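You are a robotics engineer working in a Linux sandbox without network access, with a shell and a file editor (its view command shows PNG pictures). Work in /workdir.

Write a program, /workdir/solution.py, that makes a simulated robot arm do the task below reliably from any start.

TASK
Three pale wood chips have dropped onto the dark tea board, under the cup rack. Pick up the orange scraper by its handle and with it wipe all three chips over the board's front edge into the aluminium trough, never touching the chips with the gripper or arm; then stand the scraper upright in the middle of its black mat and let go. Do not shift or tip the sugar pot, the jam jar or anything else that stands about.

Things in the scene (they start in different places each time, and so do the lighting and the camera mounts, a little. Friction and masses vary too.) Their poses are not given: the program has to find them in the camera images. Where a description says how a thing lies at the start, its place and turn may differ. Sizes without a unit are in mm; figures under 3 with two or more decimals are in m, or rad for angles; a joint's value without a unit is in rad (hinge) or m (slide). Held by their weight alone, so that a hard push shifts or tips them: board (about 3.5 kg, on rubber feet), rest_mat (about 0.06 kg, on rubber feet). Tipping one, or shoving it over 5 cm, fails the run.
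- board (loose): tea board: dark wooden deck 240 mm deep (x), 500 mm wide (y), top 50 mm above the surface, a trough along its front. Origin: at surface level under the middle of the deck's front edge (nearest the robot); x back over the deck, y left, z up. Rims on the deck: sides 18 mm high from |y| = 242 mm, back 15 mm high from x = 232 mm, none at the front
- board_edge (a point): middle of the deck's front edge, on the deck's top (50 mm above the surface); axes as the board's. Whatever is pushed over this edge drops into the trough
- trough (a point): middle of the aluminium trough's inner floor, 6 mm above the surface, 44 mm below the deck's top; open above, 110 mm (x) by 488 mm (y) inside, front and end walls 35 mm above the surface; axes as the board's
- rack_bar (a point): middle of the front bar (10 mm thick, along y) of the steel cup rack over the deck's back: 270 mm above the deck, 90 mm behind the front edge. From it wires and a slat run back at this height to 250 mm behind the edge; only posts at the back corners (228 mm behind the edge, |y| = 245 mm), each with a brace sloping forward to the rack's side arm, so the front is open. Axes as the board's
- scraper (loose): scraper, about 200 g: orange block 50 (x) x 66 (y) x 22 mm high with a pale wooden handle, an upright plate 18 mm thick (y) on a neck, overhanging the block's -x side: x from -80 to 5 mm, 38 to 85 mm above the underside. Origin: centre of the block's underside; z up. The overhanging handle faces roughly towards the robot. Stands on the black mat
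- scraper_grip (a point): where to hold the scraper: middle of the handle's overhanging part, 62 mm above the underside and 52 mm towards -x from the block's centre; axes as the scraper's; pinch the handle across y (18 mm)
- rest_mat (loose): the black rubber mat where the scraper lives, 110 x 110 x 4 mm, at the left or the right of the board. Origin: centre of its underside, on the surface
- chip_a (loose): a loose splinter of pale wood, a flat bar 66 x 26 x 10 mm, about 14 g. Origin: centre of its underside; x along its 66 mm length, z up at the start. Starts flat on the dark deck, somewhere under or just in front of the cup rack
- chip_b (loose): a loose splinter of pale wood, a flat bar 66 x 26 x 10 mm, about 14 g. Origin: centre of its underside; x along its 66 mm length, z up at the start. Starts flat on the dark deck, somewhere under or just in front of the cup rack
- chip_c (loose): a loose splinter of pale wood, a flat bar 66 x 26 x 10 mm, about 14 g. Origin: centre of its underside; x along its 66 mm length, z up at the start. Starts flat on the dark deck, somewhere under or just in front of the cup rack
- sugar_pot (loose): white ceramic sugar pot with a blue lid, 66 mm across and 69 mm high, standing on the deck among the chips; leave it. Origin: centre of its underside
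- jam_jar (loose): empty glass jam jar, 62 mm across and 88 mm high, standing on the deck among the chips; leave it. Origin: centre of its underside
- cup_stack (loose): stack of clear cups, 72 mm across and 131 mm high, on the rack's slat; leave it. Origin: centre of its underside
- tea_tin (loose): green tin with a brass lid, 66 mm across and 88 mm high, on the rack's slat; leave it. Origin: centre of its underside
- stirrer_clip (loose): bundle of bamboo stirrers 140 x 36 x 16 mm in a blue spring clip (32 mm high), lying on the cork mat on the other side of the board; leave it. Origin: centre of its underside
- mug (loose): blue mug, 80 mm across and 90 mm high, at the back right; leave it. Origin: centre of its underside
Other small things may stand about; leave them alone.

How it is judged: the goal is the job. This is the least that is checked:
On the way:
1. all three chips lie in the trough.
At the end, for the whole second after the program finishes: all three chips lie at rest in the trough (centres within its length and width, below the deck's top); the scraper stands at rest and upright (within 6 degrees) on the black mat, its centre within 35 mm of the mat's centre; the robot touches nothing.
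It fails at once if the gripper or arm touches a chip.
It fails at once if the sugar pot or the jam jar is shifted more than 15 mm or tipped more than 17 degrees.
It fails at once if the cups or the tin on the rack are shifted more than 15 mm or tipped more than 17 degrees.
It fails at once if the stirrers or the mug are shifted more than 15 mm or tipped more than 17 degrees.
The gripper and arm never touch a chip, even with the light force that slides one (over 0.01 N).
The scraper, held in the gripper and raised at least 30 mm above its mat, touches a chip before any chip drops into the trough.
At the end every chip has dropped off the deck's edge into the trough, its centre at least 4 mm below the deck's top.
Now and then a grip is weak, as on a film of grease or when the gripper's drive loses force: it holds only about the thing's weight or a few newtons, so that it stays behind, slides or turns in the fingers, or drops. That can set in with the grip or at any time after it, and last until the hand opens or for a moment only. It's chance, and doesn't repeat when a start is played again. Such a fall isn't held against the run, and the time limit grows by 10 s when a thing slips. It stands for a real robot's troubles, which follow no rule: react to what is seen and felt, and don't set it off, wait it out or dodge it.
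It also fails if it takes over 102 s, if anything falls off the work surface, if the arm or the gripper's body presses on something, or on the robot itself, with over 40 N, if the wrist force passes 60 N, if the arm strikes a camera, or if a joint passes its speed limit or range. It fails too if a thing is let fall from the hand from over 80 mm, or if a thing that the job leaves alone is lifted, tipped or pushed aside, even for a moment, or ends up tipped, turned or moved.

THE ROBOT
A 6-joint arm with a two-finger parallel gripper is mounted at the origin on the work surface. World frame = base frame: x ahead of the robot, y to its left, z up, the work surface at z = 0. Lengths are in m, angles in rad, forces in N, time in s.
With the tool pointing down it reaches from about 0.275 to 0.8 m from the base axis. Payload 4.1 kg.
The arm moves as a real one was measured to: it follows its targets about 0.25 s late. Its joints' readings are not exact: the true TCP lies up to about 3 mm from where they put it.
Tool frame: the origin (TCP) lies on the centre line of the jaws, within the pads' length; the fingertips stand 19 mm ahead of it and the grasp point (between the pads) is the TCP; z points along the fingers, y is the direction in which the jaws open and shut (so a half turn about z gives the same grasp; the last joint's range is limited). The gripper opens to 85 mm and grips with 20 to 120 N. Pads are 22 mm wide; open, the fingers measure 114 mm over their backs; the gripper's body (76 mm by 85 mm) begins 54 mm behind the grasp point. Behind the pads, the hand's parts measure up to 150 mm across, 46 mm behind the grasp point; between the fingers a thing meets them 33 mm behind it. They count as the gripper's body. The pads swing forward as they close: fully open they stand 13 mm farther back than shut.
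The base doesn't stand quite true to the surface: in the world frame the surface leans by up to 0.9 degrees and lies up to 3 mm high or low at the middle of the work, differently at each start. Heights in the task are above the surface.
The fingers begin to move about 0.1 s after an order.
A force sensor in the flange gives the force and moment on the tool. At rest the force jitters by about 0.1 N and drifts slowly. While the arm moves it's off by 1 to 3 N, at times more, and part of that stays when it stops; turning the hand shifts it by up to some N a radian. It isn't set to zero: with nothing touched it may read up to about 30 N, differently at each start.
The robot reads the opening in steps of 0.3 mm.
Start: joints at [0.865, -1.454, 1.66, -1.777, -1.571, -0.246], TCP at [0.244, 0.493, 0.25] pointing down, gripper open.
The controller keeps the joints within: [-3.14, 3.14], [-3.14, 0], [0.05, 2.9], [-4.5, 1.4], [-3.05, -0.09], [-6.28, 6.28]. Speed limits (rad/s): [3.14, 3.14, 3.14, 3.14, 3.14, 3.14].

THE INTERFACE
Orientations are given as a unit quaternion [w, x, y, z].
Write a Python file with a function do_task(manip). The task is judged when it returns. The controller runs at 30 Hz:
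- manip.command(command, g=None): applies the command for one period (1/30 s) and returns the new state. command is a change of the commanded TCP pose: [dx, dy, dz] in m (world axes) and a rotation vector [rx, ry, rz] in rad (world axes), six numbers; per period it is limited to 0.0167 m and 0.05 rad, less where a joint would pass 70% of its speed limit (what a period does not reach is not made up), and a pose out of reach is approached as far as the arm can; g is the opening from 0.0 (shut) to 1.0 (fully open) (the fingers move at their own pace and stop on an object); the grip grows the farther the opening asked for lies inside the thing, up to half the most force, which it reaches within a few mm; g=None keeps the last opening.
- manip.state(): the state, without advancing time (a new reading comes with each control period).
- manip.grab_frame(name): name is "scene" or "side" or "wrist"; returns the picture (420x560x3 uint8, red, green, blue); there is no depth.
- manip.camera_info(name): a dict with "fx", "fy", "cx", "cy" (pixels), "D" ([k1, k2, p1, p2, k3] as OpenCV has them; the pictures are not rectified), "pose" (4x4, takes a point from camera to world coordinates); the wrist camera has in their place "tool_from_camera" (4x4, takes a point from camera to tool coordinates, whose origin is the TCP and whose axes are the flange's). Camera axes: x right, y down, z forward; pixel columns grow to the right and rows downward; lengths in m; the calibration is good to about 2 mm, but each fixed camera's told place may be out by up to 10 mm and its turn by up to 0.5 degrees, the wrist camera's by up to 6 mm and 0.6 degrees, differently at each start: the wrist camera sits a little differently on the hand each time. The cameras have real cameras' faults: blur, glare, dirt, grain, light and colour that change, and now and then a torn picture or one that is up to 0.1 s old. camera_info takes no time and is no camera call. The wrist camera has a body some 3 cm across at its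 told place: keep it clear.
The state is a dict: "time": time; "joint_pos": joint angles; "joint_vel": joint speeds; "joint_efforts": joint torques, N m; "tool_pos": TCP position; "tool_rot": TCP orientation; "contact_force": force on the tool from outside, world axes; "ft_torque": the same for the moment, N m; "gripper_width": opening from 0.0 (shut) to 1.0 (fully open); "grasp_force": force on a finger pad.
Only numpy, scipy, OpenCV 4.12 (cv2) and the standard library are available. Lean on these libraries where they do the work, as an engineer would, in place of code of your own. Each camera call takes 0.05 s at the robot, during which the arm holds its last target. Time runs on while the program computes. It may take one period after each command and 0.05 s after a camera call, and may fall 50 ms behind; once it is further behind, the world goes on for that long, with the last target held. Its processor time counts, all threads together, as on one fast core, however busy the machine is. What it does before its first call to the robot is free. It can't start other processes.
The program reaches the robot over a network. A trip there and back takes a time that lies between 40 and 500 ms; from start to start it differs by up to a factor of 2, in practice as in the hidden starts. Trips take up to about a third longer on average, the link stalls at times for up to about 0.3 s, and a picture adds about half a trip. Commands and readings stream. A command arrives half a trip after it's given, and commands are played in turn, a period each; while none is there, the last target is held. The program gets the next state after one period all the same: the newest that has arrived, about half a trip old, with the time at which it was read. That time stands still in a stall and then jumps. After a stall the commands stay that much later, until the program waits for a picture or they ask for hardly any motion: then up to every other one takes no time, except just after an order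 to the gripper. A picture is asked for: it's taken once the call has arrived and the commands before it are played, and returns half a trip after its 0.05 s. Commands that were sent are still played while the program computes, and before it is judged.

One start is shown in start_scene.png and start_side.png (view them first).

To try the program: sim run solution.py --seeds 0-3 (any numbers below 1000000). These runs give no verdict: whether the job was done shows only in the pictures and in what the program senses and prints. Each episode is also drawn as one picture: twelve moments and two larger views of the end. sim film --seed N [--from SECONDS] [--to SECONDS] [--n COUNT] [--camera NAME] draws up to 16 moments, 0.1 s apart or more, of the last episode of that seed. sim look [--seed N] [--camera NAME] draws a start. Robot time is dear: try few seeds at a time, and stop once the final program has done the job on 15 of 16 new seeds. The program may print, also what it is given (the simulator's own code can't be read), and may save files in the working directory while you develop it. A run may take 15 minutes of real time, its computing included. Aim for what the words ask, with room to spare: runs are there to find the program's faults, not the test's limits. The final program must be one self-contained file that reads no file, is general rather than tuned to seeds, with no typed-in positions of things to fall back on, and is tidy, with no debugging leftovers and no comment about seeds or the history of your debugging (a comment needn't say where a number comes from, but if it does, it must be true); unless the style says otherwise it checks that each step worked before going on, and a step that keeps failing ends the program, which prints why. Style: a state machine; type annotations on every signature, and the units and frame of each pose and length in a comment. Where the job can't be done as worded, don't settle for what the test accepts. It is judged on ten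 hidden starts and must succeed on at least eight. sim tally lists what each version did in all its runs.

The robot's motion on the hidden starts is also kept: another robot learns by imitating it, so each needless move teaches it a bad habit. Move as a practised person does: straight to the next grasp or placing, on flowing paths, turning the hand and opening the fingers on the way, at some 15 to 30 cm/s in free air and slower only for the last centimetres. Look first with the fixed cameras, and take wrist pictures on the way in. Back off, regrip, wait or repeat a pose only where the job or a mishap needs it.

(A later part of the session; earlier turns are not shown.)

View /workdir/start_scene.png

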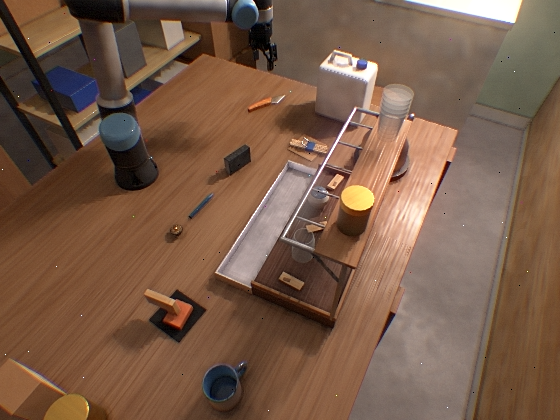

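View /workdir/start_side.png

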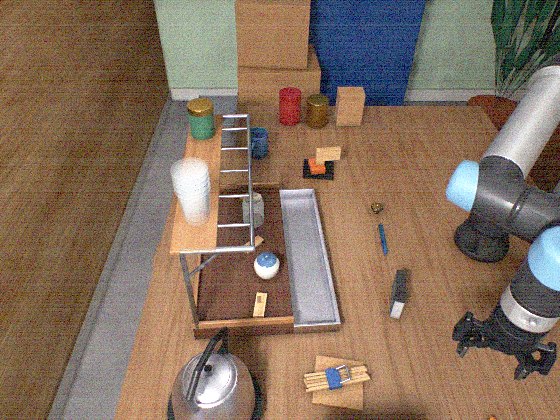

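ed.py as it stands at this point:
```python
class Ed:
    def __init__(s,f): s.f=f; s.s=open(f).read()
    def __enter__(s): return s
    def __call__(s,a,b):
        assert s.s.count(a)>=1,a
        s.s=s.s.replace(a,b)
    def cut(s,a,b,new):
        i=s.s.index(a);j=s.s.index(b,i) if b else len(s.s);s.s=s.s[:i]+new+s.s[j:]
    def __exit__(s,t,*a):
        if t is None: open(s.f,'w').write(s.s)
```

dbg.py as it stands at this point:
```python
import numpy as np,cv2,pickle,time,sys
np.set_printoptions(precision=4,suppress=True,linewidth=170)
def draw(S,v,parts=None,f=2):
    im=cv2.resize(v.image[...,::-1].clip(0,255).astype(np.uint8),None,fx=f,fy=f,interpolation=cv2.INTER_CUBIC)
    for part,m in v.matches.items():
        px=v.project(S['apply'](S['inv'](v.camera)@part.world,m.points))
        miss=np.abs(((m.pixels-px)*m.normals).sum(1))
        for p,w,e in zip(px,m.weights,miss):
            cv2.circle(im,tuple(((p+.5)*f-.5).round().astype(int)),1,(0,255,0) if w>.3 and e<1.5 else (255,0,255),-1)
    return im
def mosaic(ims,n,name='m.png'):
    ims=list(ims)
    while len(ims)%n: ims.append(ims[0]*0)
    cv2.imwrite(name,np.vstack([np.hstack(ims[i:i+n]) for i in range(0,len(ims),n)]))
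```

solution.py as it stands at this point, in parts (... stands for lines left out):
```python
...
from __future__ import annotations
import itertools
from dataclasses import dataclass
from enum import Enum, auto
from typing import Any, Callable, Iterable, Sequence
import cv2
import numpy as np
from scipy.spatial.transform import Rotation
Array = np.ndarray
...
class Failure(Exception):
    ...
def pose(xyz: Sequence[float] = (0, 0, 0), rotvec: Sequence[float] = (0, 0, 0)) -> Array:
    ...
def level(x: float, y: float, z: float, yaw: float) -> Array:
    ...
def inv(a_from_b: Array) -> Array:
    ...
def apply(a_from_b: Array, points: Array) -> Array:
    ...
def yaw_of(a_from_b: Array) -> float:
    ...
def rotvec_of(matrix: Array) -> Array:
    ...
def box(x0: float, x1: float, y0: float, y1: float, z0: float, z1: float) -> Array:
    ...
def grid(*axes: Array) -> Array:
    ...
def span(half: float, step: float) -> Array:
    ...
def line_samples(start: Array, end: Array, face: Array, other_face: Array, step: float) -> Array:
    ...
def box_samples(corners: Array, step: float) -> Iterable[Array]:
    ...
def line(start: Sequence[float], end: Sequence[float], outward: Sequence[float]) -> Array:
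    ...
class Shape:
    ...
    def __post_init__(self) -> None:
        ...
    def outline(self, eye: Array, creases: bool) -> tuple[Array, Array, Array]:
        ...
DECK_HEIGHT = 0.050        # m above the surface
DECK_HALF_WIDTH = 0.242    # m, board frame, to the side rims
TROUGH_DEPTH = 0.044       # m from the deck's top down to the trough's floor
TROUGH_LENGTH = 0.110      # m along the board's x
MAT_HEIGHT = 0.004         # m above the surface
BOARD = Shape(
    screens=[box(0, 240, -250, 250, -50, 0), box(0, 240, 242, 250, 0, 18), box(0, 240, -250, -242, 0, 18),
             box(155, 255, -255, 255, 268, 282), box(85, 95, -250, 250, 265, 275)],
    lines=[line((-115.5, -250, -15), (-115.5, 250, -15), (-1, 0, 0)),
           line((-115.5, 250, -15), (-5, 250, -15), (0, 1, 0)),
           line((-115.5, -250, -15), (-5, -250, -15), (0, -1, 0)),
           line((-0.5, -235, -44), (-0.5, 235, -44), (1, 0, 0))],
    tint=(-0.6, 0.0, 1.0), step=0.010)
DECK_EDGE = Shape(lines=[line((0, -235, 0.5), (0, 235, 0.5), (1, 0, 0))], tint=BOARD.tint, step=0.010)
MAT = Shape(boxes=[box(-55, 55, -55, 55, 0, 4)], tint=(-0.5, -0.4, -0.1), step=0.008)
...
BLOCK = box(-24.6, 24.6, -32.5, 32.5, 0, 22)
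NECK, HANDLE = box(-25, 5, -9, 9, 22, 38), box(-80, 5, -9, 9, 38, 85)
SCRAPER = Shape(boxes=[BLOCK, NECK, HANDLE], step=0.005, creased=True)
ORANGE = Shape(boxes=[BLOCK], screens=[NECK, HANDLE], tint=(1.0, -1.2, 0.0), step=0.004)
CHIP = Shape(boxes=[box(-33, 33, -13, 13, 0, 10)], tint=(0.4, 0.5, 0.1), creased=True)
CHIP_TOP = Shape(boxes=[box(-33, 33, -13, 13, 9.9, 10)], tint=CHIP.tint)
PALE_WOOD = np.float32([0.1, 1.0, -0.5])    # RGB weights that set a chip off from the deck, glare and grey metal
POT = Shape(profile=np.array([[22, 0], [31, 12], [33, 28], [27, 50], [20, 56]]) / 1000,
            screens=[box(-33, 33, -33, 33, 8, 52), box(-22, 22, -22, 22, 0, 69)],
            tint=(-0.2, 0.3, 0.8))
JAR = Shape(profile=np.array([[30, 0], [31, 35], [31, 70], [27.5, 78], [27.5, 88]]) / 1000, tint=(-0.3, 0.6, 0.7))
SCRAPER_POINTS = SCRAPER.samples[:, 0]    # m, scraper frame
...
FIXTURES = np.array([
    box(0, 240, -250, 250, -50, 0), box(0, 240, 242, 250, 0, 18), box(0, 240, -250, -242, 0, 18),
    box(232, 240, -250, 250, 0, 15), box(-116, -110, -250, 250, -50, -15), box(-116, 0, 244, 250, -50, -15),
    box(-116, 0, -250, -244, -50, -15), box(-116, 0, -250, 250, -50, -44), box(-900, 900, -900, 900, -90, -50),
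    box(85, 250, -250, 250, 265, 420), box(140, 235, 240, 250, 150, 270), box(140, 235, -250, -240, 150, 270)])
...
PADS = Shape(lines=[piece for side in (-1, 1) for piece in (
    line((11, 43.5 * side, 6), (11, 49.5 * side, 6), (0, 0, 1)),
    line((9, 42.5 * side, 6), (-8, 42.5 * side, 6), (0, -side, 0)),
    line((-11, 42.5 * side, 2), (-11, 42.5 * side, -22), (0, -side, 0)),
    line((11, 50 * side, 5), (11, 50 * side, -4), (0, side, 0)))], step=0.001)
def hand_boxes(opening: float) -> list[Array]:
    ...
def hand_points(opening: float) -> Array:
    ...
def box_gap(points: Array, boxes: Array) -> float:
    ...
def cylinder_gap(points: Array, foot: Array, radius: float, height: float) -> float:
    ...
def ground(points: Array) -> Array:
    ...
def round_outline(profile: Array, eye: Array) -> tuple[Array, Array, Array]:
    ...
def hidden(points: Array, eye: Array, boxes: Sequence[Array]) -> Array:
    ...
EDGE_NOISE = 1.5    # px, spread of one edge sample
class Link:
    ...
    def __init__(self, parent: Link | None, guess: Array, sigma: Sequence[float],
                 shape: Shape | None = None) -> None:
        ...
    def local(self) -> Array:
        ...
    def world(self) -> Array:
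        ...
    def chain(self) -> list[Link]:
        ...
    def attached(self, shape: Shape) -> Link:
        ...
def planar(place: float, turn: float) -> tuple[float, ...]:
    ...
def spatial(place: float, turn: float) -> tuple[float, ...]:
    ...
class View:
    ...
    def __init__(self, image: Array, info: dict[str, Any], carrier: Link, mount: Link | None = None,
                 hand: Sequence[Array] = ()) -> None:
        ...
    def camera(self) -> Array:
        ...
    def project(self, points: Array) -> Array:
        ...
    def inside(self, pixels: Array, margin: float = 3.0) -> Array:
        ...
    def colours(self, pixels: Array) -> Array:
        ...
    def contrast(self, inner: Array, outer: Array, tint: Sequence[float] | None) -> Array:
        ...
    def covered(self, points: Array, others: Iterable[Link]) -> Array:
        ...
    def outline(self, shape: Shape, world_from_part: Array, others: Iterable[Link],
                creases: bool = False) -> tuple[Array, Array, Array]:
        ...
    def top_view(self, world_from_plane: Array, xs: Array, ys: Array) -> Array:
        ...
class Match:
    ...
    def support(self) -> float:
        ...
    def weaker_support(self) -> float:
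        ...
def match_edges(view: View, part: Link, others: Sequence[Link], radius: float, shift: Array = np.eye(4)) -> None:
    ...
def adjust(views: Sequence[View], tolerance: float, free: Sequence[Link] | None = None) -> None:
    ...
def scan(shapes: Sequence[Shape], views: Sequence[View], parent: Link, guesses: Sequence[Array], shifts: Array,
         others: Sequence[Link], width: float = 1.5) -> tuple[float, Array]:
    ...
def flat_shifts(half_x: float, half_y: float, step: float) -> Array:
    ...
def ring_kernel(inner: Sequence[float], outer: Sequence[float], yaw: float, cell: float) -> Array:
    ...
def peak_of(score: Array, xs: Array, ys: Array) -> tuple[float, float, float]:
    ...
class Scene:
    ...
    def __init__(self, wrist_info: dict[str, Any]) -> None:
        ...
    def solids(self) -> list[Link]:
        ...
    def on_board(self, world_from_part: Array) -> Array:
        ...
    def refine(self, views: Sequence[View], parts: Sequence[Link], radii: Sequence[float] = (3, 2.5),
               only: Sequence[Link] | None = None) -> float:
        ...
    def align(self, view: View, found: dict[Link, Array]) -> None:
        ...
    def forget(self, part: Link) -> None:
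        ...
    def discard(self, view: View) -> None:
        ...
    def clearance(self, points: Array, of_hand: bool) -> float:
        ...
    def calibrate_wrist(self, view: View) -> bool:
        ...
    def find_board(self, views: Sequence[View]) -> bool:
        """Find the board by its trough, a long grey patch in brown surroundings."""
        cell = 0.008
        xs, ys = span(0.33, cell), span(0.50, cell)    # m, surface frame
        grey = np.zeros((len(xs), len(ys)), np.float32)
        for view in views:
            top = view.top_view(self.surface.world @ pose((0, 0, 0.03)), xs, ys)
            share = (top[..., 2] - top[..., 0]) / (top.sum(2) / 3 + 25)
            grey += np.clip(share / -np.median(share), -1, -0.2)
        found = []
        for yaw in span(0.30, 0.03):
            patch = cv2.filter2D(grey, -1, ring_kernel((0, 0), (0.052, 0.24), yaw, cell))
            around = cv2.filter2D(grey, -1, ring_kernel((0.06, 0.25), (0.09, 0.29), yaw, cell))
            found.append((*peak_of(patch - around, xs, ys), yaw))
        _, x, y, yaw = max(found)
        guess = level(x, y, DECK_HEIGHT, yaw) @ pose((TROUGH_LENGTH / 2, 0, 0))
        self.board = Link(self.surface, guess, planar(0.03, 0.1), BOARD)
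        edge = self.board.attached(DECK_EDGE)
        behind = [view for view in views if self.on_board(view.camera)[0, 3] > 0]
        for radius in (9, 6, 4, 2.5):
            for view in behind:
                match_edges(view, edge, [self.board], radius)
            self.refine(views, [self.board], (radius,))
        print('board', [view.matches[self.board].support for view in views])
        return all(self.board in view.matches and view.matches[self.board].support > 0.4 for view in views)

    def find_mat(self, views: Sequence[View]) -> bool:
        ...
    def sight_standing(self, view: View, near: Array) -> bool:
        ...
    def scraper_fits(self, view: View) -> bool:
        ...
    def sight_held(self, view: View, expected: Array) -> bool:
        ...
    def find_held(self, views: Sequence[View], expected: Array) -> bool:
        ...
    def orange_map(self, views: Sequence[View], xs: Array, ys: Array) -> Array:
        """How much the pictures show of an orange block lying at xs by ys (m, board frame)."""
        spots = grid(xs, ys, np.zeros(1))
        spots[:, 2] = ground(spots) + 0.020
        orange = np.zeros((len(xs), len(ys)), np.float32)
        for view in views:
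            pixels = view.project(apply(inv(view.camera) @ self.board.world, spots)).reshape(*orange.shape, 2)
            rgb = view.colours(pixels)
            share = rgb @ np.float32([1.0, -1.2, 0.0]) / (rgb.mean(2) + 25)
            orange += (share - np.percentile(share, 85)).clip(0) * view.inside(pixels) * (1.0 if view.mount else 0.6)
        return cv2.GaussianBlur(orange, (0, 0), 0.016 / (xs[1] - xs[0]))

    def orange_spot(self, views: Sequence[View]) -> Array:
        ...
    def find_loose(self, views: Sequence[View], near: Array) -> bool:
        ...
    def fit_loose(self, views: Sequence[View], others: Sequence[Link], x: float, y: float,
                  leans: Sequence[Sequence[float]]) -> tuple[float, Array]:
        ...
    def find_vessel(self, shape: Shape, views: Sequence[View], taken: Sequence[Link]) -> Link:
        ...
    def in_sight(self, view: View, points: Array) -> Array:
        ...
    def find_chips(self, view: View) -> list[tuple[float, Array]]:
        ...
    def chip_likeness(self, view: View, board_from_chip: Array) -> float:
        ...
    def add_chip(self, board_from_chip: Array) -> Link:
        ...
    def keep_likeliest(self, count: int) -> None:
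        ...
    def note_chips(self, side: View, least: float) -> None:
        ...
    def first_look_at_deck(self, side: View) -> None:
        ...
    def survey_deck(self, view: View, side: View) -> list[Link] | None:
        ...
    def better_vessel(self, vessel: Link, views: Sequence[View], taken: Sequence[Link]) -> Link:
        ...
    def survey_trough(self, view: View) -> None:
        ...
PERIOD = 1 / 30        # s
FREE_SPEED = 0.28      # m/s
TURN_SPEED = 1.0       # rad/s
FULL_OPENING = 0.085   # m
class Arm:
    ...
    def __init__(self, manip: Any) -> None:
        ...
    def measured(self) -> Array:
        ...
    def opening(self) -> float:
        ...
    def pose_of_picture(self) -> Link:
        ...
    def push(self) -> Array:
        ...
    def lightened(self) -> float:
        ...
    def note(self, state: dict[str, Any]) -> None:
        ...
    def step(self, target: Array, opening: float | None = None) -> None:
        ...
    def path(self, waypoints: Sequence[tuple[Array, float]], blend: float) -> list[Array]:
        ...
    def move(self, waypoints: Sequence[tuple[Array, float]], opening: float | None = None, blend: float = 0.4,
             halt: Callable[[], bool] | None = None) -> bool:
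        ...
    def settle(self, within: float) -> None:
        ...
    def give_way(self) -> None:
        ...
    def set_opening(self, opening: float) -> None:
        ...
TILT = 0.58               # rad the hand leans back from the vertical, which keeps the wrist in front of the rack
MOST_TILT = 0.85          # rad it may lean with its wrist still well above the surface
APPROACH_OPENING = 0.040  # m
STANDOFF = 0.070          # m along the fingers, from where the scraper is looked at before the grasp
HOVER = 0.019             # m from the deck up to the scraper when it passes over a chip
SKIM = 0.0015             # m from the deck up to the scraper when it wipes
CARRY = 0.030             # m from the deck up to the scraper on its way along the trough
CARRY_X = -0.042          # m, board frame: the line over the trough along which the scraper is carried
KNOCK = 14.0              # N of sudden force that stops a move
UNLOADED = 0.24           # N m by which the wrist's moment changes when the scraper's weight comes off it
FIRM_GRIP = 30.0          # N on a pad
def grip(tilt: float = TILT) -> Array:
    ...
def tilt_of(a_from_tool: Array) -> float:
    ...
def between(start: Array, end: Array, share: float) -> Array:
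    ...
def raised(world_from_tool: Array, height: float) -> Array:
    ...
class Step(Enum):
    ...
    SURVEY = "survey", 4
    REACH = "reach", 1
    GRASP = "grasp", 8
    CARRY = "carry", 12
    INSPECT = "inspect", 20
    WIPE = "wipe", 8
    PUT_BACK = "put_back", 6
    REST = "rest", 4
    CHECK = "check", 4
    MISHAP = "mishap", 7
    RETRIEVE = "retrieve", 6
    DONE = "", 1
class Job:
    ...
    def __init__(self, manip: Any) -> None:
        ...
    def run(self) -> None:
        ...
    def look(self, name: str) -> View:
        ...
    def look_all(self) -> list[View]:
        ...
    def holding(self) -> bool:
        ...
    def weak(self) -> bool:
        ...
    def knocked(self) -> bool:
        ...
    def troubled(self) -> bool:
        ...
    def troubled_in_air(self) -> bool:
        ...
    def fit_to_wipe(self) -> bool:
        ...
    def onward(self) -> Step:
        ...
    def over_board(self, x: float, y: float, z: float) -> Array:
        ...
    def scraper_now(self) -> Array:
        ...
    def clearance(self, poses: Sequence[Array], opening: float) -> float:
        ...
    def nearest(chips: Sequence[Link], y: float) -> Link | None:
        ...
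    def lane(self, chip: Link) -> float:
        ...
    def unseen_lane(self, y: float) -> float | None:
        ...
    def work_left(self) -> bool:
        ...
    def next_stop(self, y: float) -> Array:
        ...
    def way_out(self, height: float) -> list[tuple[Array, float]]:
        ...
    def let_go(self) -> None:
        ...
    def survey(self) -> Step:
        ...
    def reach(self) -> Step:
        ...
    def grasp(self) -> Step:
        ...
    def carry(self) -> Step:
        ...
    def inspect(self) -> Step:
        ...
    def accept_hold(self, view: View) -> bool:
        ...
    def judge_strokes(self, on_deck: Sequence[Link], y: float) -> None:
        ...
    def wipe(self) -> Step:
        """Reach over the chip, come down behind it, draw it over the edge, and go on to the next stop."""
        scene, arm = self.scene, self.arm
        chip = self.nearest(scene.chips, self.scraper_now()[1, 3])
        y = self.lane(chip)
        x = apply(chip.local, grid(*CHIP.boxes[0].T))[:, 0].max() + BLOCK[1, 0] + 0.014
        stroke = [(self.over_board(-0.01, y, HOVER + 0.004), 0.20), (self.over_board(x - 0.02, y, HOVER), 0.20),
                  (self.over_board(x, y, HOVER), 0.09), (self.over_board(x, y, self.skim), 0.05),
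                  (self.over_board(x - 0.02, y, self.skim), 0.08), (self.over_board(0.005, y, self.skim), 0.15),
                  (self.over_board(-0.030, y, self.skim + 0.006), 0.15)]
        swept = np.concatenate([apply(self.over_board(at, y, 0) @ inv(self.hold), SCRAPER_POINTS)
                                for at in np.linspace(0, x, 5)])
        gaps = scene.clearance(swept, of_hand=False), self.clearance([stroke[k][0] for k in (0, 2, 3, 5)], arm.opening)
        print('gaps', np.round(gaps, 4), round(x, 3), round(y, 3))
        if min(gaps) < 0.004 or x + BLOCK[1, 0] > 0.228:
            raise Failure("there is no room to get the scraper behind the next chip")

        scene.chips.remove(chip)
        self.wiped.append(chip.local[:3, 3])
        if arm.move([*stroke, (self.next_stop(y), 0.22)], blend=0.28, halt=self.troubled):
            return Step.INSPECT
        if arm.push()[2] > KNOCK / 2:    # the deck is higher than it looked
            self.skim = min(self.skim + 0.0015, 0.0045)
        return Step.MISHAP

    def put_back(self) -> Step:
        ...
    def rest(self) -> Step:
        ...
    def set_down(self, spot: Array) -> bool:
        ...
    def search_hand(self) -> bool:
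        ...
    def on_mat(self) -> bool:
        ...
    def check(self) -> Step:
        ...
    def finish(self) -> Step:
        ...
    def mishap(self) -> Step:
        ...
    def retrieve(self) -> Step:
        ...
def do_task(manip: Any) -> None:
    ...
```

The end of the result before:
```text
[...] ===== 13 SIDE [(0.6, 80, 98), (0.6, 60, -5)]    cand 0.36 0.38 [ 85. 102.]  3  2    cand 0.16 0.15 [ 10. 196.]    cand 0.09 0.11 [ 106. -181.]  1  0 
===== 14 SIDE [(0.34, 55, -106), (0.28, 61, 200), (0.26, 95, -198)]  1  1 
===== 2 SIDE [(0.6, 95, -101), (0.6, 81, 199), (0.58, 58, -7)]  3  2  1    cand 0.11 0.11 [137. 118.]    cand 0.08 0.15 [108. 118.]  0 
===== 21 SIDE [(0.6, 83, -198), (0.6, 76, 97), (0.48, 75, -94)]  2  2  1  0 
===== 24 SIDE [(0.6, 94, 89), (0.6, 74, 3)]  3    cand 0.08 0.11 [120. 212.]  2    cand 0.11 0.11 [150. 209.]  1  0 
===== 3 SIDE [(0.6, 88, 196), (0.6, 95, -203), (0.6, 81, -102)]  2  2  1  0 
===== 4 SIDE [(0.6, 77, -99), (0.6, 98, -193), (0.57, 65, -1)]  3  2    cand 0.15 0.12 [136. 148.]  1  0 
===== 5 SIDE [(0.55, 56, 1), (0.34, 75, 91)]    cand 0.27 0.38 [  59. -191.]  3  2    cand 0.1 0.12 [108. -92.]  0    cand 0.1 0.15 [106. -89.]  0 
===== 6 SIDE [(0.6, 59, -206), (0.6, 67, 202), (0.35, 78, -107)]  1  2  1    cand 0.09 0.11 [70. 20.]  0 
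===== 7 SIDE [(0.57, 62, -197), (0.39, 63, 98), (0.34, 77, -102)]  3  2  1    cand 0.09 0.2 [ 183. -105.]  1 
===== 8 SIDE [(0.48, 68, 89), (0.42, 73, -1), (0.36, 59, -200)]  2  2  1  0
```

```bash
cd /workdir; python3 - <<'E'
from ed import Ed
with Ed('p1.py') as r:
    r("box(85, 95, -250, 250, 265, 275)],","box(85, 95, -250, 250, 265, 275),\n             box(85, 250, 238, 252, 263, 277), box(85, 250, -252, -238, 263, 277)],")
with Ed('p2.py') as r:
    r("if height < 0.06:","if height < (0.11 if view.mount else 0.05):")
    r("if score > 0.19 and","if score > 0.2 and")
E
cat > plot.py <<'E'
from dbg import *
im=np.full((900,1800,3),255,np.uint8)
for row,s in enumerate(sys.argv[1:]):
    s0,info,ev=pickle.load(open(f'data/r{s}.pkl','rb'));S=[s0]
    for e in ev:
        if e[3]['time']>S[-1]['time']+.02:S.append(e[3])
    t=np.array([x['time'] for x in S]);P=np.array([x['tool_pos'] for x in S]);v=np.linalg.norm(np.diff(P,axis=0),axis=1)/np.diff(t)
    y0=280+row*300
    for k in range(32): cv2.line(im,(k*56,y0),(k*56,y0-260),(225,)*3)
    for u in (0,.15,.3): cv2.line(im,(0,int(y0-u*800)),(1800,int(y0-u*800)),(200,)*3)
    cv2.polylines(im,[np.c_[t[1:]*56,y0-v*800].astype(int)],False,(200,0,0),2)
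    cv2.polylines(im,[np.c_[t*56,y0-P[:,2]*1000].astype(int)],False,(0,150,0),1)
    for e in ev:
        if e[0]=='f':cv2.circle(im,(int(e[3]['time']*56),y0),4,(0,0,255),-1)
cv2.imwrite('m.png',im)
E
python3 plot.py 100 103 106
```

View /workdir/m.png

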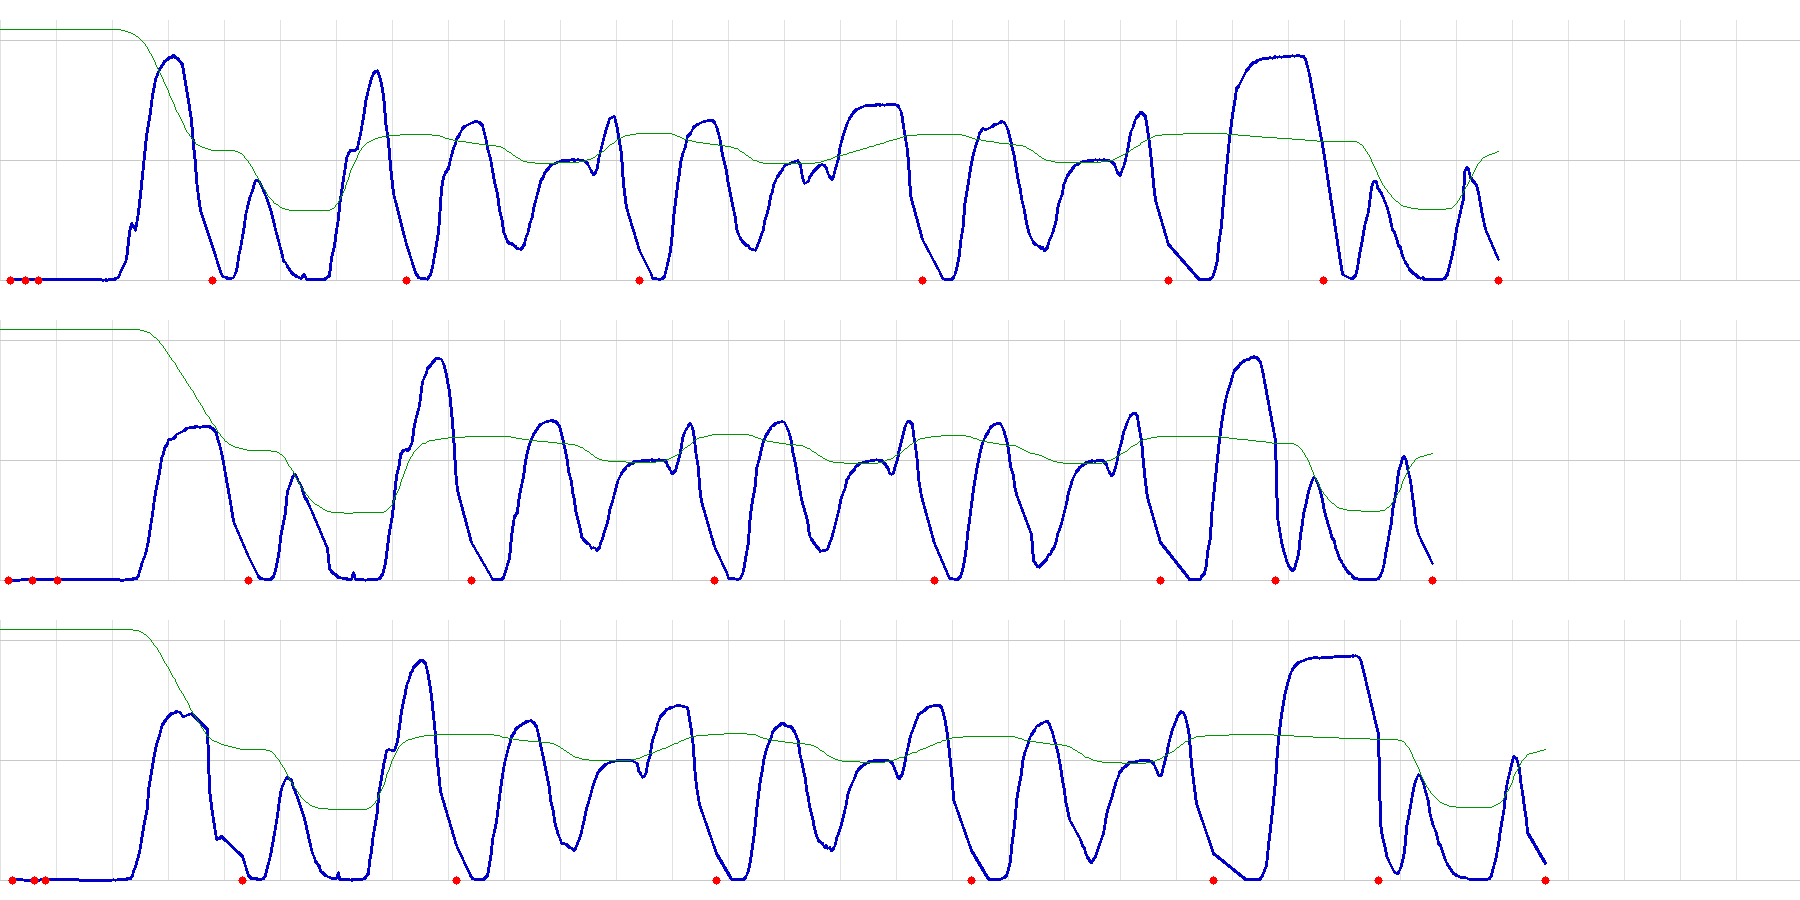

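```bash
cd /workdir; python3 - <<'E'
from ed import Ed
with Ed('p3.py') as r:
    r("(self.over_board(-0.030, y, self.skim + 0.006), 0.15)]","(self.over_board(CARRY_X, y, self.skim + 0.012), 0.17)]")
with Ed('p2.py') as r:
    r("return all(self.board in view.matches and view.matches[self.board].support > 0.4 for view in views)","return sum(view.matches[self.board].support for view in views if self.board in view.matches) > 0.6 * len(views)")
    r("np.float32([1.0, -1.2, 0.0])","np.float32(ORANGE.tint)")
E
cat p1.py p2.py p3.py > solution.py; cat > t7.py <<'E'
exec(open('replay.py').read())
import glob,re
o=[]
for f in sorted(glob.glob('data/r[0-9]*.pkl')):
    s=int(re.findall(r'\d+',f)[0])
    if s>999: continue
    job,look,fr,_=load(s);w=look(2);job.scene.calibrate_wrist(w);o.append((s,round(list(w.matches.values())[0].support,2),round(1000*float(np.linalg.norm(job.scene.mount.correction[:3])),1)))
print(o)
E
python3 t7.py; cat p1.py p2.py p3.py | grep -v "^ *print('" > solution.py; awk 'length>120{print FILENAME": "FNR}' solution.py; python3 -m pyflakes solution.py; sed -n '/^# -* the arm/,$p' solution.py
```

```text
[(1, 0.84, 5.4), (10, 0.82, 5.1), (100, 0.89, 5.0), (101, 0.89, 4.9), (102, 0.88, 3.6), (103, 0.81, 4.2), (104, 0.81, 5.1), (105, 0.77, 6.1), (106, 0.93, 4.5), (107, 0.89, 1.5), (11, 0.92, 5.5), (12, 0.91, 6.3), (13, 0.84, 6.0), (14, 0.95, 4.5), (15, 0.9, 8.1), (16, 0.94, 6.6), (17, 0.86, 7.1), (18, 0.86, 6.3), (19, 0.9, 4.3), (2, 0.93, 5.3), (20, 0.91, 4.5), (21, 0.83, 4.5), (22, 0.92, 2.1), (23, 0.72, 7.3), (24, 0.91, 6.1), (25, 0.92, 5.0), (3, 0.9, 4.8), (4, 0.84, 2.0), (5, 0.86, 4.7), (6, 0.77, 6.8), (7, 0.93, 4.2), (8, 0.89, 4.5), (9, 0.92, 4.6)]
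solution.py: 745
solution.py: 1116
solution.py: 1138
solution.py: 1240
solution.py: 1384
solution.py:15:1: 'enum.auto' imported but unused
# ---------------------------------------------------------------------------------------------- the arm

PERIOD = 1 / 30        # s
FREE_SPEED = 0.28      # m/s
TURN_SPEED = 1.0       # rad/s
FULL_OPENING = 0.085   # m


class Arm:
    """Smooth moves through waypoints. Poses are world_from_tool."""

    def __init__(self, manip: Any) -> None:
        self.manip = manip
        self.state = manip.state()
        self.target = self.measured()
        self.recent = [self.state]    # the latest distinct readings

    def measured(self) -> Array:
        w, x, y, z = self.state["tool_rot"]
        return pose(self.state["tool_pos"], Rotation.from_quat([x, y, z, w]).as_rotvec())

    @property
    def opening(self) -> float:
        """Distance between the pads, m."""
        return self.state["gripper_width"] * FULL_OPENING

    def pose_of_picture(self) -> Link:
        """The tool's pose when the last picture was taken, less certain along the way it was moving."""
        now = self.measured()
        lag = inv(now) @ self.target
        ahead = np.r_[lag[:3, 3], rotvec_of(lag)]    # m and rad, tool frame
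        sigma = np.add(spatial(0.0007, 0.0015), 0.5 * np.abs(ahead))
        return Link(None, now @ pose(-0.3 * ahead[:3], -0.3 * ahead[3:]), sigma)

    def push(self) -> Array:
        """How the force on the tool (N, world axes) has changed over the last half second."""
        forces = np.array([state["contact_force"] for state in self.recent])
        return forces[-2:].mean(0) - forces[:8].mean(0)

    def lightened(self) -> float:
        """How much of a load's pitching moment (N m, about the tool's y) has gone during level travel."""
        way = self.state["tool_pos"] - self.recent[0]["tool_pos"]
        if np.hypot(*way[:2]) < 0.05 or abs(way[2]) > 0.015:
            return 0.0
        moments = np.array([state["ft_torque"] for state in self.recent]) @ self.target[:3, 1]
        return float(moments[-3:].mean() - moments[:8].mean())

    def note(self, state: dict[str, Any]) -> None:
        self.state = state
        if state["time"] > self.recent[-1]["time"]:
            self.recent = self.recent[-20:] + [state]

    def step(self, target: Array, opening: float | None = None) -> None:
        """Command a pose, and an opening (m), for one period."""
        change = np.r_[target[:3, 3] - self.target[:3, 3], rotvec_of(target[:3, :3] @ self.target[:3, :3].T)]
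        self.target = target
        self.note(self.manip.command(change, None if opening is None else opening / FULL_OPENING))

    def path(self, waypoints: Sequence[tuple[Array, float]], blend: float) -> list[Array]:
        """One pose per period through (pose, speed in m/s) waypoints, corners rounded over `blend` s."""
        start = self.target[:3, :3]
        poses = [self.target] + [waypoint for waypoint, _ in waypoints]
        knots = np.array([np.r_[p[:3, 3], rotvec_of(p[:3, :3] @ start.T)] for p in poses])
        legs = np.diff(knots, axis=0)
        times = np.r_[0, np.cumsum(np.maximum(np.linalg.norm(legs[:, :3], axis=1) / [speed for _, speed in waypoints],
                                              np.linalg.norm(legs[:, 3:], axis=1) / TURN_SPEED) + 1e-6)]
        window = np.hanning(int(blend / PERIOD) + 2)[1:-1]
        ticks = np.arange(2 - len(window), np.ceil(times[-1] / PERIOD) + len(window)) * PERIOD
        rows = np.column_stack([np.convolve(np.interp(ticks, times, column), window / window.sum(), "valid")
                                for column in knots.T])
        return [pose(row[:3], row[3:]) @ pose(rotvec=rotvec_of(start)) for row in rows]

    def move(self, waypoints: Sequence[tuple[Array, float]], opening: float | None = None, blend: float = 0.4,
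             halt: Callable[[], bool] | None = None) -> bool:
        """Follow the waypoints; returns False as soon as `halt` says so."""
        for target in self.path(waypoints, blend):
            self.step(target, opening)
            opening = None
            if halt and halt():
                return False
        return True

    def settle(self, within: float) -> None:
        """Let the arm catch up with its target to `within` m."""
        for _ in range(60):
            if np.linalg.norm(self.state["tool_pos"] - self.target[:3, 3]) < within:
                return
            self.step(self.target)
        raise Failure("the arm does not get to where it is sent")

    def give_way(self) -> None:
        """After a knock, call the target back to where the arm was just before it."""
        before = self.recent[-5:][0]["tool_pos"]
        self.move([(pose(before - self.target[:3, 3]) @ self.target, 0.45)], blend=PERIOD * 1.5)

    def set_opening(self, opening: float) -> None:
        """Open or shut the fingers (m) and wait until they have stopped."""
        before = self.opening
        for _ in range(60):
            self.step(self.target, opening)
            widths = [state["gripper_width"] * FULL_OPENING for state in self.recent[-3:]]
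            if abs(self.opening - opening) < 0.003 or (abs(self.opening - before) > 0.003 and np.ptp(widths) < 0.0005):
                return


# ---------------------------------------------------------------------------------------------- the job

TILT = 0.58               # rad the hand leans back from the vertical, which keeps the wrist in front of the rack
MOST_TILT = 0.85          # rad it may lean with its wrist still well above the surface
APPROACH_OPENING = 0.040  # m
STANDOFF = 0.070          # m along the fingers, from where the scraper is looked at before the grasp
HOVER = 0.019             # m from the deck up to the scraper when it passes over a chip
SKIM = 0.0015             # m from the deck up to the scraper when it wipes
CARRY = 0.030             # m from the deck up to the scraper on its way along the trough
CARRY_X = -0.042          # m, board frame: the line over the trough along which the scraper is carried
KNOCK = 14.0              # N of sudden force that stops a move
UNLOADED = 0.24           # N m by which the wrist's moment changes when the scraper's weight comes off it
FIRM_GRIP = 30.0          # N on a pad


def grip(tilt: float = TILT) -> Array:
    """scraper_from_tool: a little above and behind the handle's middle, so its corner clears the knuckles."""
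    return pose((-0.056, 0, 0.065), (0, -tilt, 0)) @ pose(rotvec=(np.pi, 0, 0))


def tilt_of(a_from_tool: Array) -> float:
    """How far (rad) the fingers point towards frame a's x axis from straight down its z axis."""
    return float(np.arctan2(a_from_tool[0, 2], -a_from_tool[2, 2]))


def between(start: Array, end: Array, share: float) -> Array:
    """The pose `share` of the straight way from one pose to another."""
    turn = rotvec_of(end[:3, :3] @ start[:3, :3].T)
    return pose(start[:3, 3] + share * (end - start)[:3, 3], share * turn) @ pose(rotvec=rotvec_of(start))


def raised(world_from_tool: Array, height: float) -> Array:
    """The same pose `height` m higher."""
    return pose((0, 0, height)) @ world_from_tool


class Step(Enum):
    """The states, each with the number of times it may be entered."""
    SURVEY = "survey", 4
    REACH = "reach", 1
    GRASP = "grasp", 8
    CARRY = "carry", 12
    INSPECT = "inspect", 20
    WIPE = "wipe", 8
    PUT_BACK = "put_back", 6
    REST = "rest", 4
    CHECK = "check", 4
    MISHAP = "mishap", 7
    RETRIEVE = "retrieve", 6
    DONE = "", 1


class Job:
    """The state machine: each step does its part, checks it, and names the next step."""

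    def __init__(self, manip: Any) -> None:
        self.manip = manip
        self.arm = Arm(manip)
        self.scene = Scene(manip.camera_info("wrist"))
        self.cameras: dict[str, Link] = {}
        self.side_view: View | None = None    # the side camera's picture of the start
        self.seat = grip()                    # scraper_from_tool, as grasped or as it has slipped since
        self.hold = grip()                    # scraper_from_tool, as last seen
        self.home: Array | None = None        # world_from_scraper, standing in the middle of the mat
        self.lost_at = np.zeros(3)            # m, board frame: where the scraper left the hand
        self.looked: list[float] = []         # m, board y: from where the deck has been looked at
        self.wiped: list[Array] = []          # m, board frame: where chips lay whose strokes are yet to be checked
        self.cleared = 0                      # chips that have left the deck
        self.skim = SKIM                      # m

    def run(self) -> None:
        visits = dict.fromkeys(Step, 0)
        step = Step.SURVEY
        while step is not Step.DONE:
            method, limit = step.value
            visits[step] += 1
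            if visits[step] > limit:
                raise Failure(f"step {step.name} was tried {limit} times and the job is still not done")
            print(f"{self.arm.state['time']:5.1f} s  {step.name}")
            step = getattr(self, method)()

    # Helpers

    def look(self, name: str) -> View:
        image = self.manip.grab_frame(name)
        self.arm.note(self.manip.state())
        info = self.manip.camera_info(name)
        if name == "wrist":
            view = View(image, info, self.arm.pose_of_picture(), self.scene.mount, hand_boxes(self.arm.opening))
        else:
            camera = self.cameras.setdefault(name, Link(None, np.array(info["pose"]), spatial(0.006, 0.005)))
            view = View(image, info, camera)
        self.scene.views.append(view)
        return view

    def look_all(self) -> list[View]:
        self.arm.settle(0.002)
        return [self.look(name) for name in ("wrist", "side", "scene")]

    def holding(self) -> bool:
        return 0.012 < self.arm.opening < 0.024

    def weak(self) -> bool:
        return all(state["grasp_force"] < FIRM_GRIP for state in self.arm.recent[-2:])

    def knocked(self) -> bool:
        return bool(np.linalg.norm(self.arm.push()) > KNOCK)

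    def troubled(self) -> bool:
        """Whether the scraper is gone, the grip has weakened, or something is in the way."""
        return self.weak() or not self.holding() or self.knocked()

    def troubled_in_air(self) -> bool:
        return self.troubled() or self.arm.lightened() > UNLOADED

    def fit_to_wipe(self) -> bool:
        """Whether the scraper sits in the hand the way the strokes need it."""
        return bool(-0.06 < tilt_of(self.hold) - TILT < 0.12 and np.linalg.norm((self.hold - grip())[:3, 3]) < 0.010)

    def onward(self) -> Step:
        """The next step for a hand that holds the scraper firmly."""
        if not self.work_left():
            return Step.PUT_BACK
        return Step.CARRY if self.fit_to_wipe() else Step.REST

    def over_board(self, x: float, y: float, z: float) -> Array:
        """world_from_tool that holds the scraper level at x, y, z (m, board frame), square to the board."""
        return self.scene.board.world @ pose((x, y, z)) @ self.hold

    def scraper_now(self) -> Array:
        """board_from_scraper at the arm's target."""
        return self.scene.on_board(self.arm.target @ inv(self.hold))

    def clearance(self, poses: Sequence[Array], opening: float) -> float:
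        """Least distance (m) of the hand from all that is known, on straight ways through world_from_tool poses."""
        points = hand_points(opening)
        return min(self.scene.clearance(apply(between(start, end, share), points), of_hand=True)
                   for start, end in zip(poses, poses[1:]) for share in (0.25, 0.5, 0.75, 1.0))

    @staticmethod
    def nearest(chips: Sequence[Link], y: float) -> Link | None:
        """The chip nearest to y (m, board frame)."""
        return min(chips, key=lambda chip: abs(chip.local[1, 3] - y), default=None)

    def lane(self, chip: Link) -> float:
        """The y (m, board frame) along which the scraper wipes this chip, away from the rims, pot and jar."""
        yaw = (yaw_of(chip.local) + np.pi / 2) % np.pi - np.pi / 2
        # A chip pushed at a corner swings round to one side; lead it there.
        wish = chip.local[1, 3] - 0.010 * np.sign(yaw) * np.exp(-((abs(yaw) - 0.45) / 0.3) ** 2)
        ys = wish + span(0.03, 0.001)
        cost = (ys - wish) ** 2 + 30 * (np.abs(ys) + BLOCK[1, 1] + 0.010 - DECK_HALF_WIDTH).clip(0) ** 2
        for vessel in self.scene.vessels:
            cost += 3 * (0.095 - np.abs(ys - vessel.local[1, 3])).clip(0) ** 2
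        return float(ys[np.argmin(cost)])

    def unseen_lane(self, y: float) -> float | None:
        """The nearest place to y (m, board frame) from which to look for a chip that is not accounted for."""
        lanes = [lane for lane in span(0.18, 0.18) if all(abs(lane - seen) > 0.11 for seen in self.looked)]
        return min(lanes, key=lambda lane: abs(lane - y), default=None) if self.cleared < 3 else None

    def work_left(self) -> bool:
        return bool(self.scene.chips or self.wiped) or self.unseen_lane(0.0) is not None

    def next_stop(self, y: float) -> Array:
        """world_from_tool over the trough, coming from y (m, board frame): before a chip, or else where there is more to see."""
        chip = self.nearest(self.scene.chips, y)
        if chip:    # far enough back that the handle does not hide it
            return self.over_board(min(CARRY_X, chip.local[0, 3] - 0.090), self.lane(chip), CARRY)
        if self.wiped:    # beside the lane, so that the hand does not hide it
            lane = min((spot[1] for spot in self.wiped), key=lambda lane: abs(lane - y))
            side = self.scene.on_board(self.home)[1, 3] - y if abs(lane - y) < 0.12 else y - lane
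            y = np.clip(lane + 0.12 * np.sign(side), -0.31, 0.31)
        else:
            y = self.unseen_lane(y)
        return self.over_board(CARRY_X, y, CARRY)

    def way_out(self, height: float) -> list[tuple[Array, float]]:
        """Waypoints that take the held scraper from wherever it is to `height` m above the deck, clear of it."""
        now = self.scraper_now()
        points = apply(now, SCRAPER_POINTS)
        rise = max(0.0, height - points[:, 2].min())
        beside = abs(now[1, 3]) > 0.27
        back = -(0.0 if beside else max(0.0, points[:, 0].max() + 0.012)) * self.scene.board.world[:3, 0]
        out = raised(pose(back) @ self.arm.target, rise)
< truncated lines 297-320 >
...           ("the scraper on its mat", lambda: scene.find_mat(fixed))):
            if not found():
                print(f"Could not make out {part}.")
                return Step.SURVEY
        scene.first_look_at_deck(self.side_view)
        return Step.REACH

    def reach(self) -> Step:
        """Swing round to just short of the handle, and fix its pose with the wrist camera."""
        scene, arm = self.scene, self.arm
        goal = scene.scraper.world @ grip() @ pose((0, 0, -STANDOFF))
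        shares = np.linspace(0, 1, 9)[1:]
        waypoints = [between(arm.target, goal, share) for share in shares]
        bow = max(0.0, 0.39 - min(np.hypot(*waypoint[:2, 3]) for waypoint in waypoints))    # m, away from the base
        for share, waypoint in zip(shares, waypoints):
            waypoint[:2, 3] *= 1 + bow * np.sin(np.pi * share) / np.hypot(*waypoint[:2, 3])
        arm.move([(waypoint, FREE_SPEED) for waypoint in waypoints], APPROACH_OPENING, blend=0.6)
        arm.settle(0.012)
        for _ in range(3):
            view = self.look("wrist")
            if scene.sight_standing(view, scene.scraper.local):
                self.home = scene.surface.world @ level(*scene.mat.local[:2, 3], MAT_HEIGHT, yaw_of(scene.board.local))
                return Step.GRASP
            scene.discard(view)
        raise Failure("the wrist camera does not show the scraper where the fixed cameras do")

    def grasp(self) -> Step:
        """Slide the fingers over the handle and shut them."""
        arm = self.arm
        self.hold = self.seat
        goal = self.scene.scraper.world @ self.seat
        self.lost_at = self.scene.on_board(self.scene.scraper.world)[:3, 3]
        if not arm.move([(between(arm.target, goal, 0.7), 0.16), (goal, 0.08)], blend=0.3, halt=self.knocked):
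            arm.give_way()
            return Step.MISHAP
        arm.settle(0.005)
        arm.set_opening(0.0)
        if self.troubled():
            return Step.MISHAP
        return self.onward() if self.fit_to_wipe() else Step.PUT_BACK

    def carry(self) -> Step:
        """Take the scraper to the next stop over the trough."""
        waypoints = [*self.way_out(CARRY - 0.005), (self.next_stop(self.scraper_now()[1, 3]), FREE_SPEED)]
        return Step.INSPECT if self.arm.move(waypoints, halt=self.troubled_in_air) else Step.MISHAP

    def inspect(self) -> Step:
        """With one wrist picture, check the grip and the last stroke and fix the next chip's pose."""
        scene = self.scene
        self.arm.settle(0.014)
        for _ in range(3):
            view = self.look("wrist")
            held = self.accept_hold(view)
            found = scene.survey_deck(view, self.side_view) if held else None
            if found is not None:
                break
            scene.discard(view)
            if self.troubled():
                return Step.MISHAP
        else:
            if held:
                raise Failure("the wrist camera's pictures of the deck do not fit the board")
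            return Step.MISHAP
        self.hold = inv(scene.scraper.world) @ view.carrier.world    # as refined along with the deck
        y = self.scraper_now()[1, 3]
        self.looked.append(y)
        scene.survey_trough(view)
        self.judge_strokes(found, y)
        scene.chips = [chip for chip in scene.chips if chip in found or abs(chip.local[1, 3] - y) > 0.05]
        scene.keep_likeliest(3 - self.cleared - len(self.wiped))

        chip = self.nearest(scene.chips, y)
        if chip in found and abs(self.lane(chip) - y) < 0.03 and self.fit_to_wipe():
            return Step.WIPE
        return self.onward()

    def accept_hold(self, view: View) -> bool:
        """Measure how the scraper sits in the hand; False if it has moved much or is gone."""
        if not self.scene.sight_held(view, inv(self.seat)):
            return False
        self.hold = inv(self.scene.scraper.world) @ view.carrier.world
        if np.linalg.norm((self.hold - self.seat)[:3, 3]) > 0.005 or abs(tilt_of(self.hold) - tilt_of(self.seat)) > 0.03:
            self.seat = self.hold
        return True

    def judge_strokes(self, on_deck: Sequence[Link], y: float) -> None:
        """Settle the strokes whose outcome shows from y (m, board frame)."""
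        unsettled = []
        for spot in self.wiped:
            left = self.nearest(on_deck, spot[1])
            in_trough = (len(self.scene.dropped) > self.cleared
                         and any(abs(other[1] - spot[1]) < 0.06 for other in self.scene.dropped))
            if left and abs(left.local[1, 3] - spot[1]) < 0.045:
                print("A chip is still on the deck after its stroke.")
            elif in_trough or abs(spot[1] - y) < 0.15:
                self.cleared += 1
            else:
                unsettled.append(spot)
        self.wiped = unsettled

    def wipe(self) -> Step:
        """Reach over the chip, come down behind it, draw it over the edge, and go on to the next stop."""
        scene, arm = self.scene, self.arm
        chip = self.nearest(scene.chips, self.scraper_now()[1, 3])
        y = self.lane(chip)
        x = apply(chip.local, grid(*CHIP.boxes[0].T))[:, 0].max() + BLOCK[1, 0] + 0.014
        stroke = [(self.over_board(-0.01, y, HOVER + 0.004), 0.20), (self.over_board(x - 0.02, y, HOVER), 0.20),
                  (self.over_board(x, y, HOVER), 0.09), (self.over_board(x, y, self.skim), 0.05),
                  (self.over_board(x - 0.02, y, self.skim), 0.08), (self.over_board(0.005, y, self.skim), 0.15),
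                  (self.over_board(CARRY_X, y, self.skim + 0.012), 0.17)]
        swept = np.concatenate([apply(self.over_board(at, y, 0) @ inv(self.hold), SCRAPER_POINTS)
                                for at in np.linspace(0, x, 5)])
        gaps = scene.clearance(swept, of_hand=False), self.clearance([stroke[k][0] for k in (0, 2, 3, 5)], arm.opening)
        if min(gaps) < 0.004 or x + BLOCK[1, 0] > 0.228:
            raise Failure("there is no room to get the scraper behind the next chip")

        scene.chips.remove(chip)
        self.wiped.append(chip.local[:3, 3])
        if arm.move([*stroke, (self.next_stop(y), 0.22)], blend=0.28, halt=self.troubled):
            return Step.INSPECT
        if arm.push()[2] > KNOCK / 2:    # the deck is higher than it looked
            self.skim = min(self.skim + 0.0015, 0.0045)
        return Step.MISHAP

    def put_back(self) -> Step:
        """Carry the scraper to the mat, stand it in the middle and let go."""
        lean = tilt_of(self.seat) - np.clip(tilt_of(self.seat), -0.3, MOST_TILT)    # rad the hand cannot make up
        extra = 0.0 if self.fit_to_wipe() else 0.015    # m, for a scraper that hangs crooked and may hang lower yet
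        above = self.home @ pose(rotvec=(0, lean, 0)) @ self.seat
        above = raised(above, DECK_HEIGHT + CARRY - 0.010 + extra + 0.03 * abs(lean))
        far = np.linalg.norm((above - self.arm.target)[:2, 3]) > 0.05
        waypoints = [*self.way_out(CARRY - 0.005 + extra), (above, FREE_SPEED)] if far else [(above, 0.15)]
        was_weak = self.weak()
        halt = (lambda: self.knocked() or not self.holding()) if was_weak else self.troubled_in_air
        if not self.arm.move(waypoints, halt=halt):
            return Step.MISHAP
        if not (self.accept_hold(self.look("wrist")) or self.search_hand()):
            return Step.MISHAP
        upright = self.set_down(self.home)
        return Step.CHECK if upright and not self.work_left() else Step.RETRIEVE

    def rest(self) -> Step:
        """Stand a badly held scraper in a free part of the trough to grasp it anew, unless the mat is about as near."""
        now = self.scraper_now()
        taken = [spot[1] for spot in (*self.scene.dropped, *self.wiped)]
        free = [y for y in span(0.19, 0.01) if all(abs(y - other) > 0.09 for other in taken)]
        y = min(free, key=lambda y: abs(y - now[1, 3]), default=np.inf)
        to_mat = abs(self.scene.on_board(self.home)[1, 3] - now[1, 3])
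        square = abs(yaw_of(now)) < 0.2 and now[2, 2] > np.cos(0.7)
        if not square or abs(now[1, 3]) > 0.2 or abs(y - now[1, 3]) > to_mat - 0.05:
            return Step.PUT_BACK
        if now[0, 3] > -0.03 or abs(y - now[1, 3]) > 0.02:
            if not self.arm.move(self.way_out(-0.010), halt=self.knocked):
                return Step.MISHAP
        self.set_down(self.scene.board.world @ pose((-TROUGH_LENGTH / 2, y, -TROUGH_DEPTH)))
        return Step.RETRIEVE

    def set_down(self, spot: Array) -> bool:
        """Lower the scraper onto `spot` (world_from_scraper) and let go; returns whether it was held upright.

        A crooked scraper comes down on one edge of its block, from where it drops flat onto the spot.
        """
        arm = self.arm
        hanging = inv(spot) @ arm.target @ inv(self.seat)    # spot_from_scraper
        points = apply(hanging, SCRAPER_POINTS)
        edge = points[np.argmin(points[:, 2])]
        upright = bool(hanging[2, 2] > np.cos(0.07))
        shift = np.r_[-hanging[:2, 3], 0.002 - edge[2]]    # m, spot frame
        if not upright:
            shift[0] = np.sign(hanging[0, 2]) * BLOCK[1, 0] - edge[0]
        down = pose(spot[:3, :3] @ shift) @ arm.target
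        waypoints = [(raised(down, -shift[2]), 0.2), (raised(down, min(0.012, -shift[2])), 0.16), (down, 0.04)]
        if not arm.move(waypoints, blend=0.3, halt=self.knocked):
            arm.give_way()
        arm.settle(0.003)
        self.lost_at = self.scene.on_board(spot)[:3, 3]
        self.let_go()
        return upright

    def search_hand(self) -> bool:
        """Find how a scraper that has slipped sits in the hand now."""
        if not (self.holding() and self.scene.find_held(self.look_all(), inv(grip()))):
            return False
        self.seat = self.hold = inv(self.scene.scraper.local)
        return True

    def on_mat(self) -> bool:
        """Whether the scraper, as last seen, stands upright in the middle of the mat."""
        mat_from_scraper = inv(self.scene.mat.world) @ self.scene.scraper.world
        return bool(np.hypot(*mat_from_scraper[:2, 3]) < 0.02 and mat_from_scraper[2, 2] > np.cos(0.09))

    def check(self) -> Step:
        """See that the scraper stands on its mat and the chips lie in the trough."""
        scene = self.scene
        self.arm.settle(0.008)
        near = inv(scene.surface.world) @ self.home
        near = level(*near[:2, 3], MAT_HEIGHT, yaw_of(near))
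        scene.scraper = Link(scene.surface, near, planar(0.02, 0.3), SCRAPER)
        view = self.look("wrist")
        if not (scene.sight_standing(view, near) and self.on_mat()):
            scene.discard(view)
            return Step.RETRIEVE
        return self.finish()

    def finish(self) -> Step:
        """Count the chips in the trough, with the fixed cameras if the wrist camera has not seen all three."""
        scene = self.scene
        for name in ("side", "scene"):
            if len(scene.dropped) < 3:
                view = self.look(name)
                scene.survey_trough(view)
                if name == "side" and len(scene.dropped) < 3:
                    scene.note_chips(view, least=0.4)
        if len(scene.dropped) >= 3:
            print("Three chips are in the trough and the scraper stands on its mat.")
            return Step.DONE
        if scene.chips and self.cleared >= 3:
            print("A chip seems to be left on the deck.")
            self.cleared -= 1
            return Step.RETRIEVE
        raise Failure(f"no chip shows on the deck, but only {len(scene.dropped)} can be made out in the trough")

    def mishap(self) -> Step:
        """The scraper has slipped or something was in the way: see how things stand."""
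        scene, arm = self.scene, self.arm
        print(f"Stopped with the fingers {1000 * arm.opening:.0f} mm apart, gripping with {arm.state['grasp_force']:.0f} N"
              f" and a push of {np.linalg.norm(arm.push()):.0f} N.")
        self.lost_at = scene.on_board(arm.measured() @ inv(self.hold))[:3, 3]
        if self.knocked():
            arm.give_way()
        arm.settle(0.006)
        if self.holding() and (self.accept_hold(self.look("wrist")) or self.search_hand()):
            now = self.scraper_now()
            points = apply(now, SCRAPER_POINTS)
            self.lost_at = now[:3, 3]
            if not self.weak() and self.fit_to_wipe():
                return self.onward()
            supported = np.min(points[:, 2] - ground(points)) < 0.012 and now[2, 2] > 0.8
            overhangs = np.ptp(ground(apply(now, grid(*BLOCK.T)))) > 0.01
            if overhangs or not supported:
                return Step.REST if self.work_left() or self.weak() else Step.PUT_BACK
        elif self.holding() and not self.weak():    # firmly in the hand, yet not made out: look again
            return Step.MISHAP
        self.let_go()
        return Step.RETRIEVE

    def retrieve(self) -> Step:
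        """Find the scraper that has left the hand, and line the fingers up with its handle."""
        scene, arm = self.scene, self.arm
        x, y, z = scene.on_board(arm.target)[:3, 3]
        if abs(self.lost_at[1] - y) > 0.08:
            viewpoint = pose((min(x, -0.12), self.lost_at[1], max(z, 0.10)), rotvec_of(grip()))    # board_from_tool
            arm.move([(scene.board.world @ viewpoint, 0.2)])
        views = self.look_all()
        if not scene.find_loose(views, self.lost_at):
            print("Could not make out the scraper.")
            self.lost_at = scene.orange_spot(views)
            return Step.RETRIEVE
        scene.survey_trough(views[0])
        if not self.work_left() and self.on_mat():
            return self.finish()

        options = []
        for tilt in TILT + np.arange(-1.0, 1.25, 0.2):
            goal = scene.scraper.world @ grip(tilt)
            if goal[2, 2] > -np.cos(MOST_TILT):
                continue
            for back in (goal[:3, 2], goal[:3, 2] * (1, 1, 0.1)):
                start = pose(-0.06 * back / (np.linalg.norm(back) + 1e-9)) @ goal
                lined_up = np.linalg.norm((start - arm.target)[:3, 3]) < 0.02 and abs(tilt - TILT) < 0.1
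                for route in [[]] * int(lined_up) + [[start], [raised(start, 0.05), start]]:
                    gap = self.clearance([arm.target, *route, goal], APPROACH_OPENING)
                    options.append((min(gap, 0.008) - 0.002 * abs(tilt - TILT) - 1e-5 * len(options), gap, tilt, route))
        if not options or max(options, key=lambda option: option[0])[1] < 0.003:
            raise Failure("the scraper has fallen so that the hand cannot safely get at its handle")
        _, _, tilt, route = max(options, key=lambda option: option[0])
        self.seat = grip(tilt)
        if route:
            arm.move([(waypoint, 0.18) for waypoint in route])
        return Step.GRASP


def do_task(manip: Any) -> None:
    try:
        Job(manip).run()
    except Failure as failure:
        print(f"Stopped: {failure}.")
```

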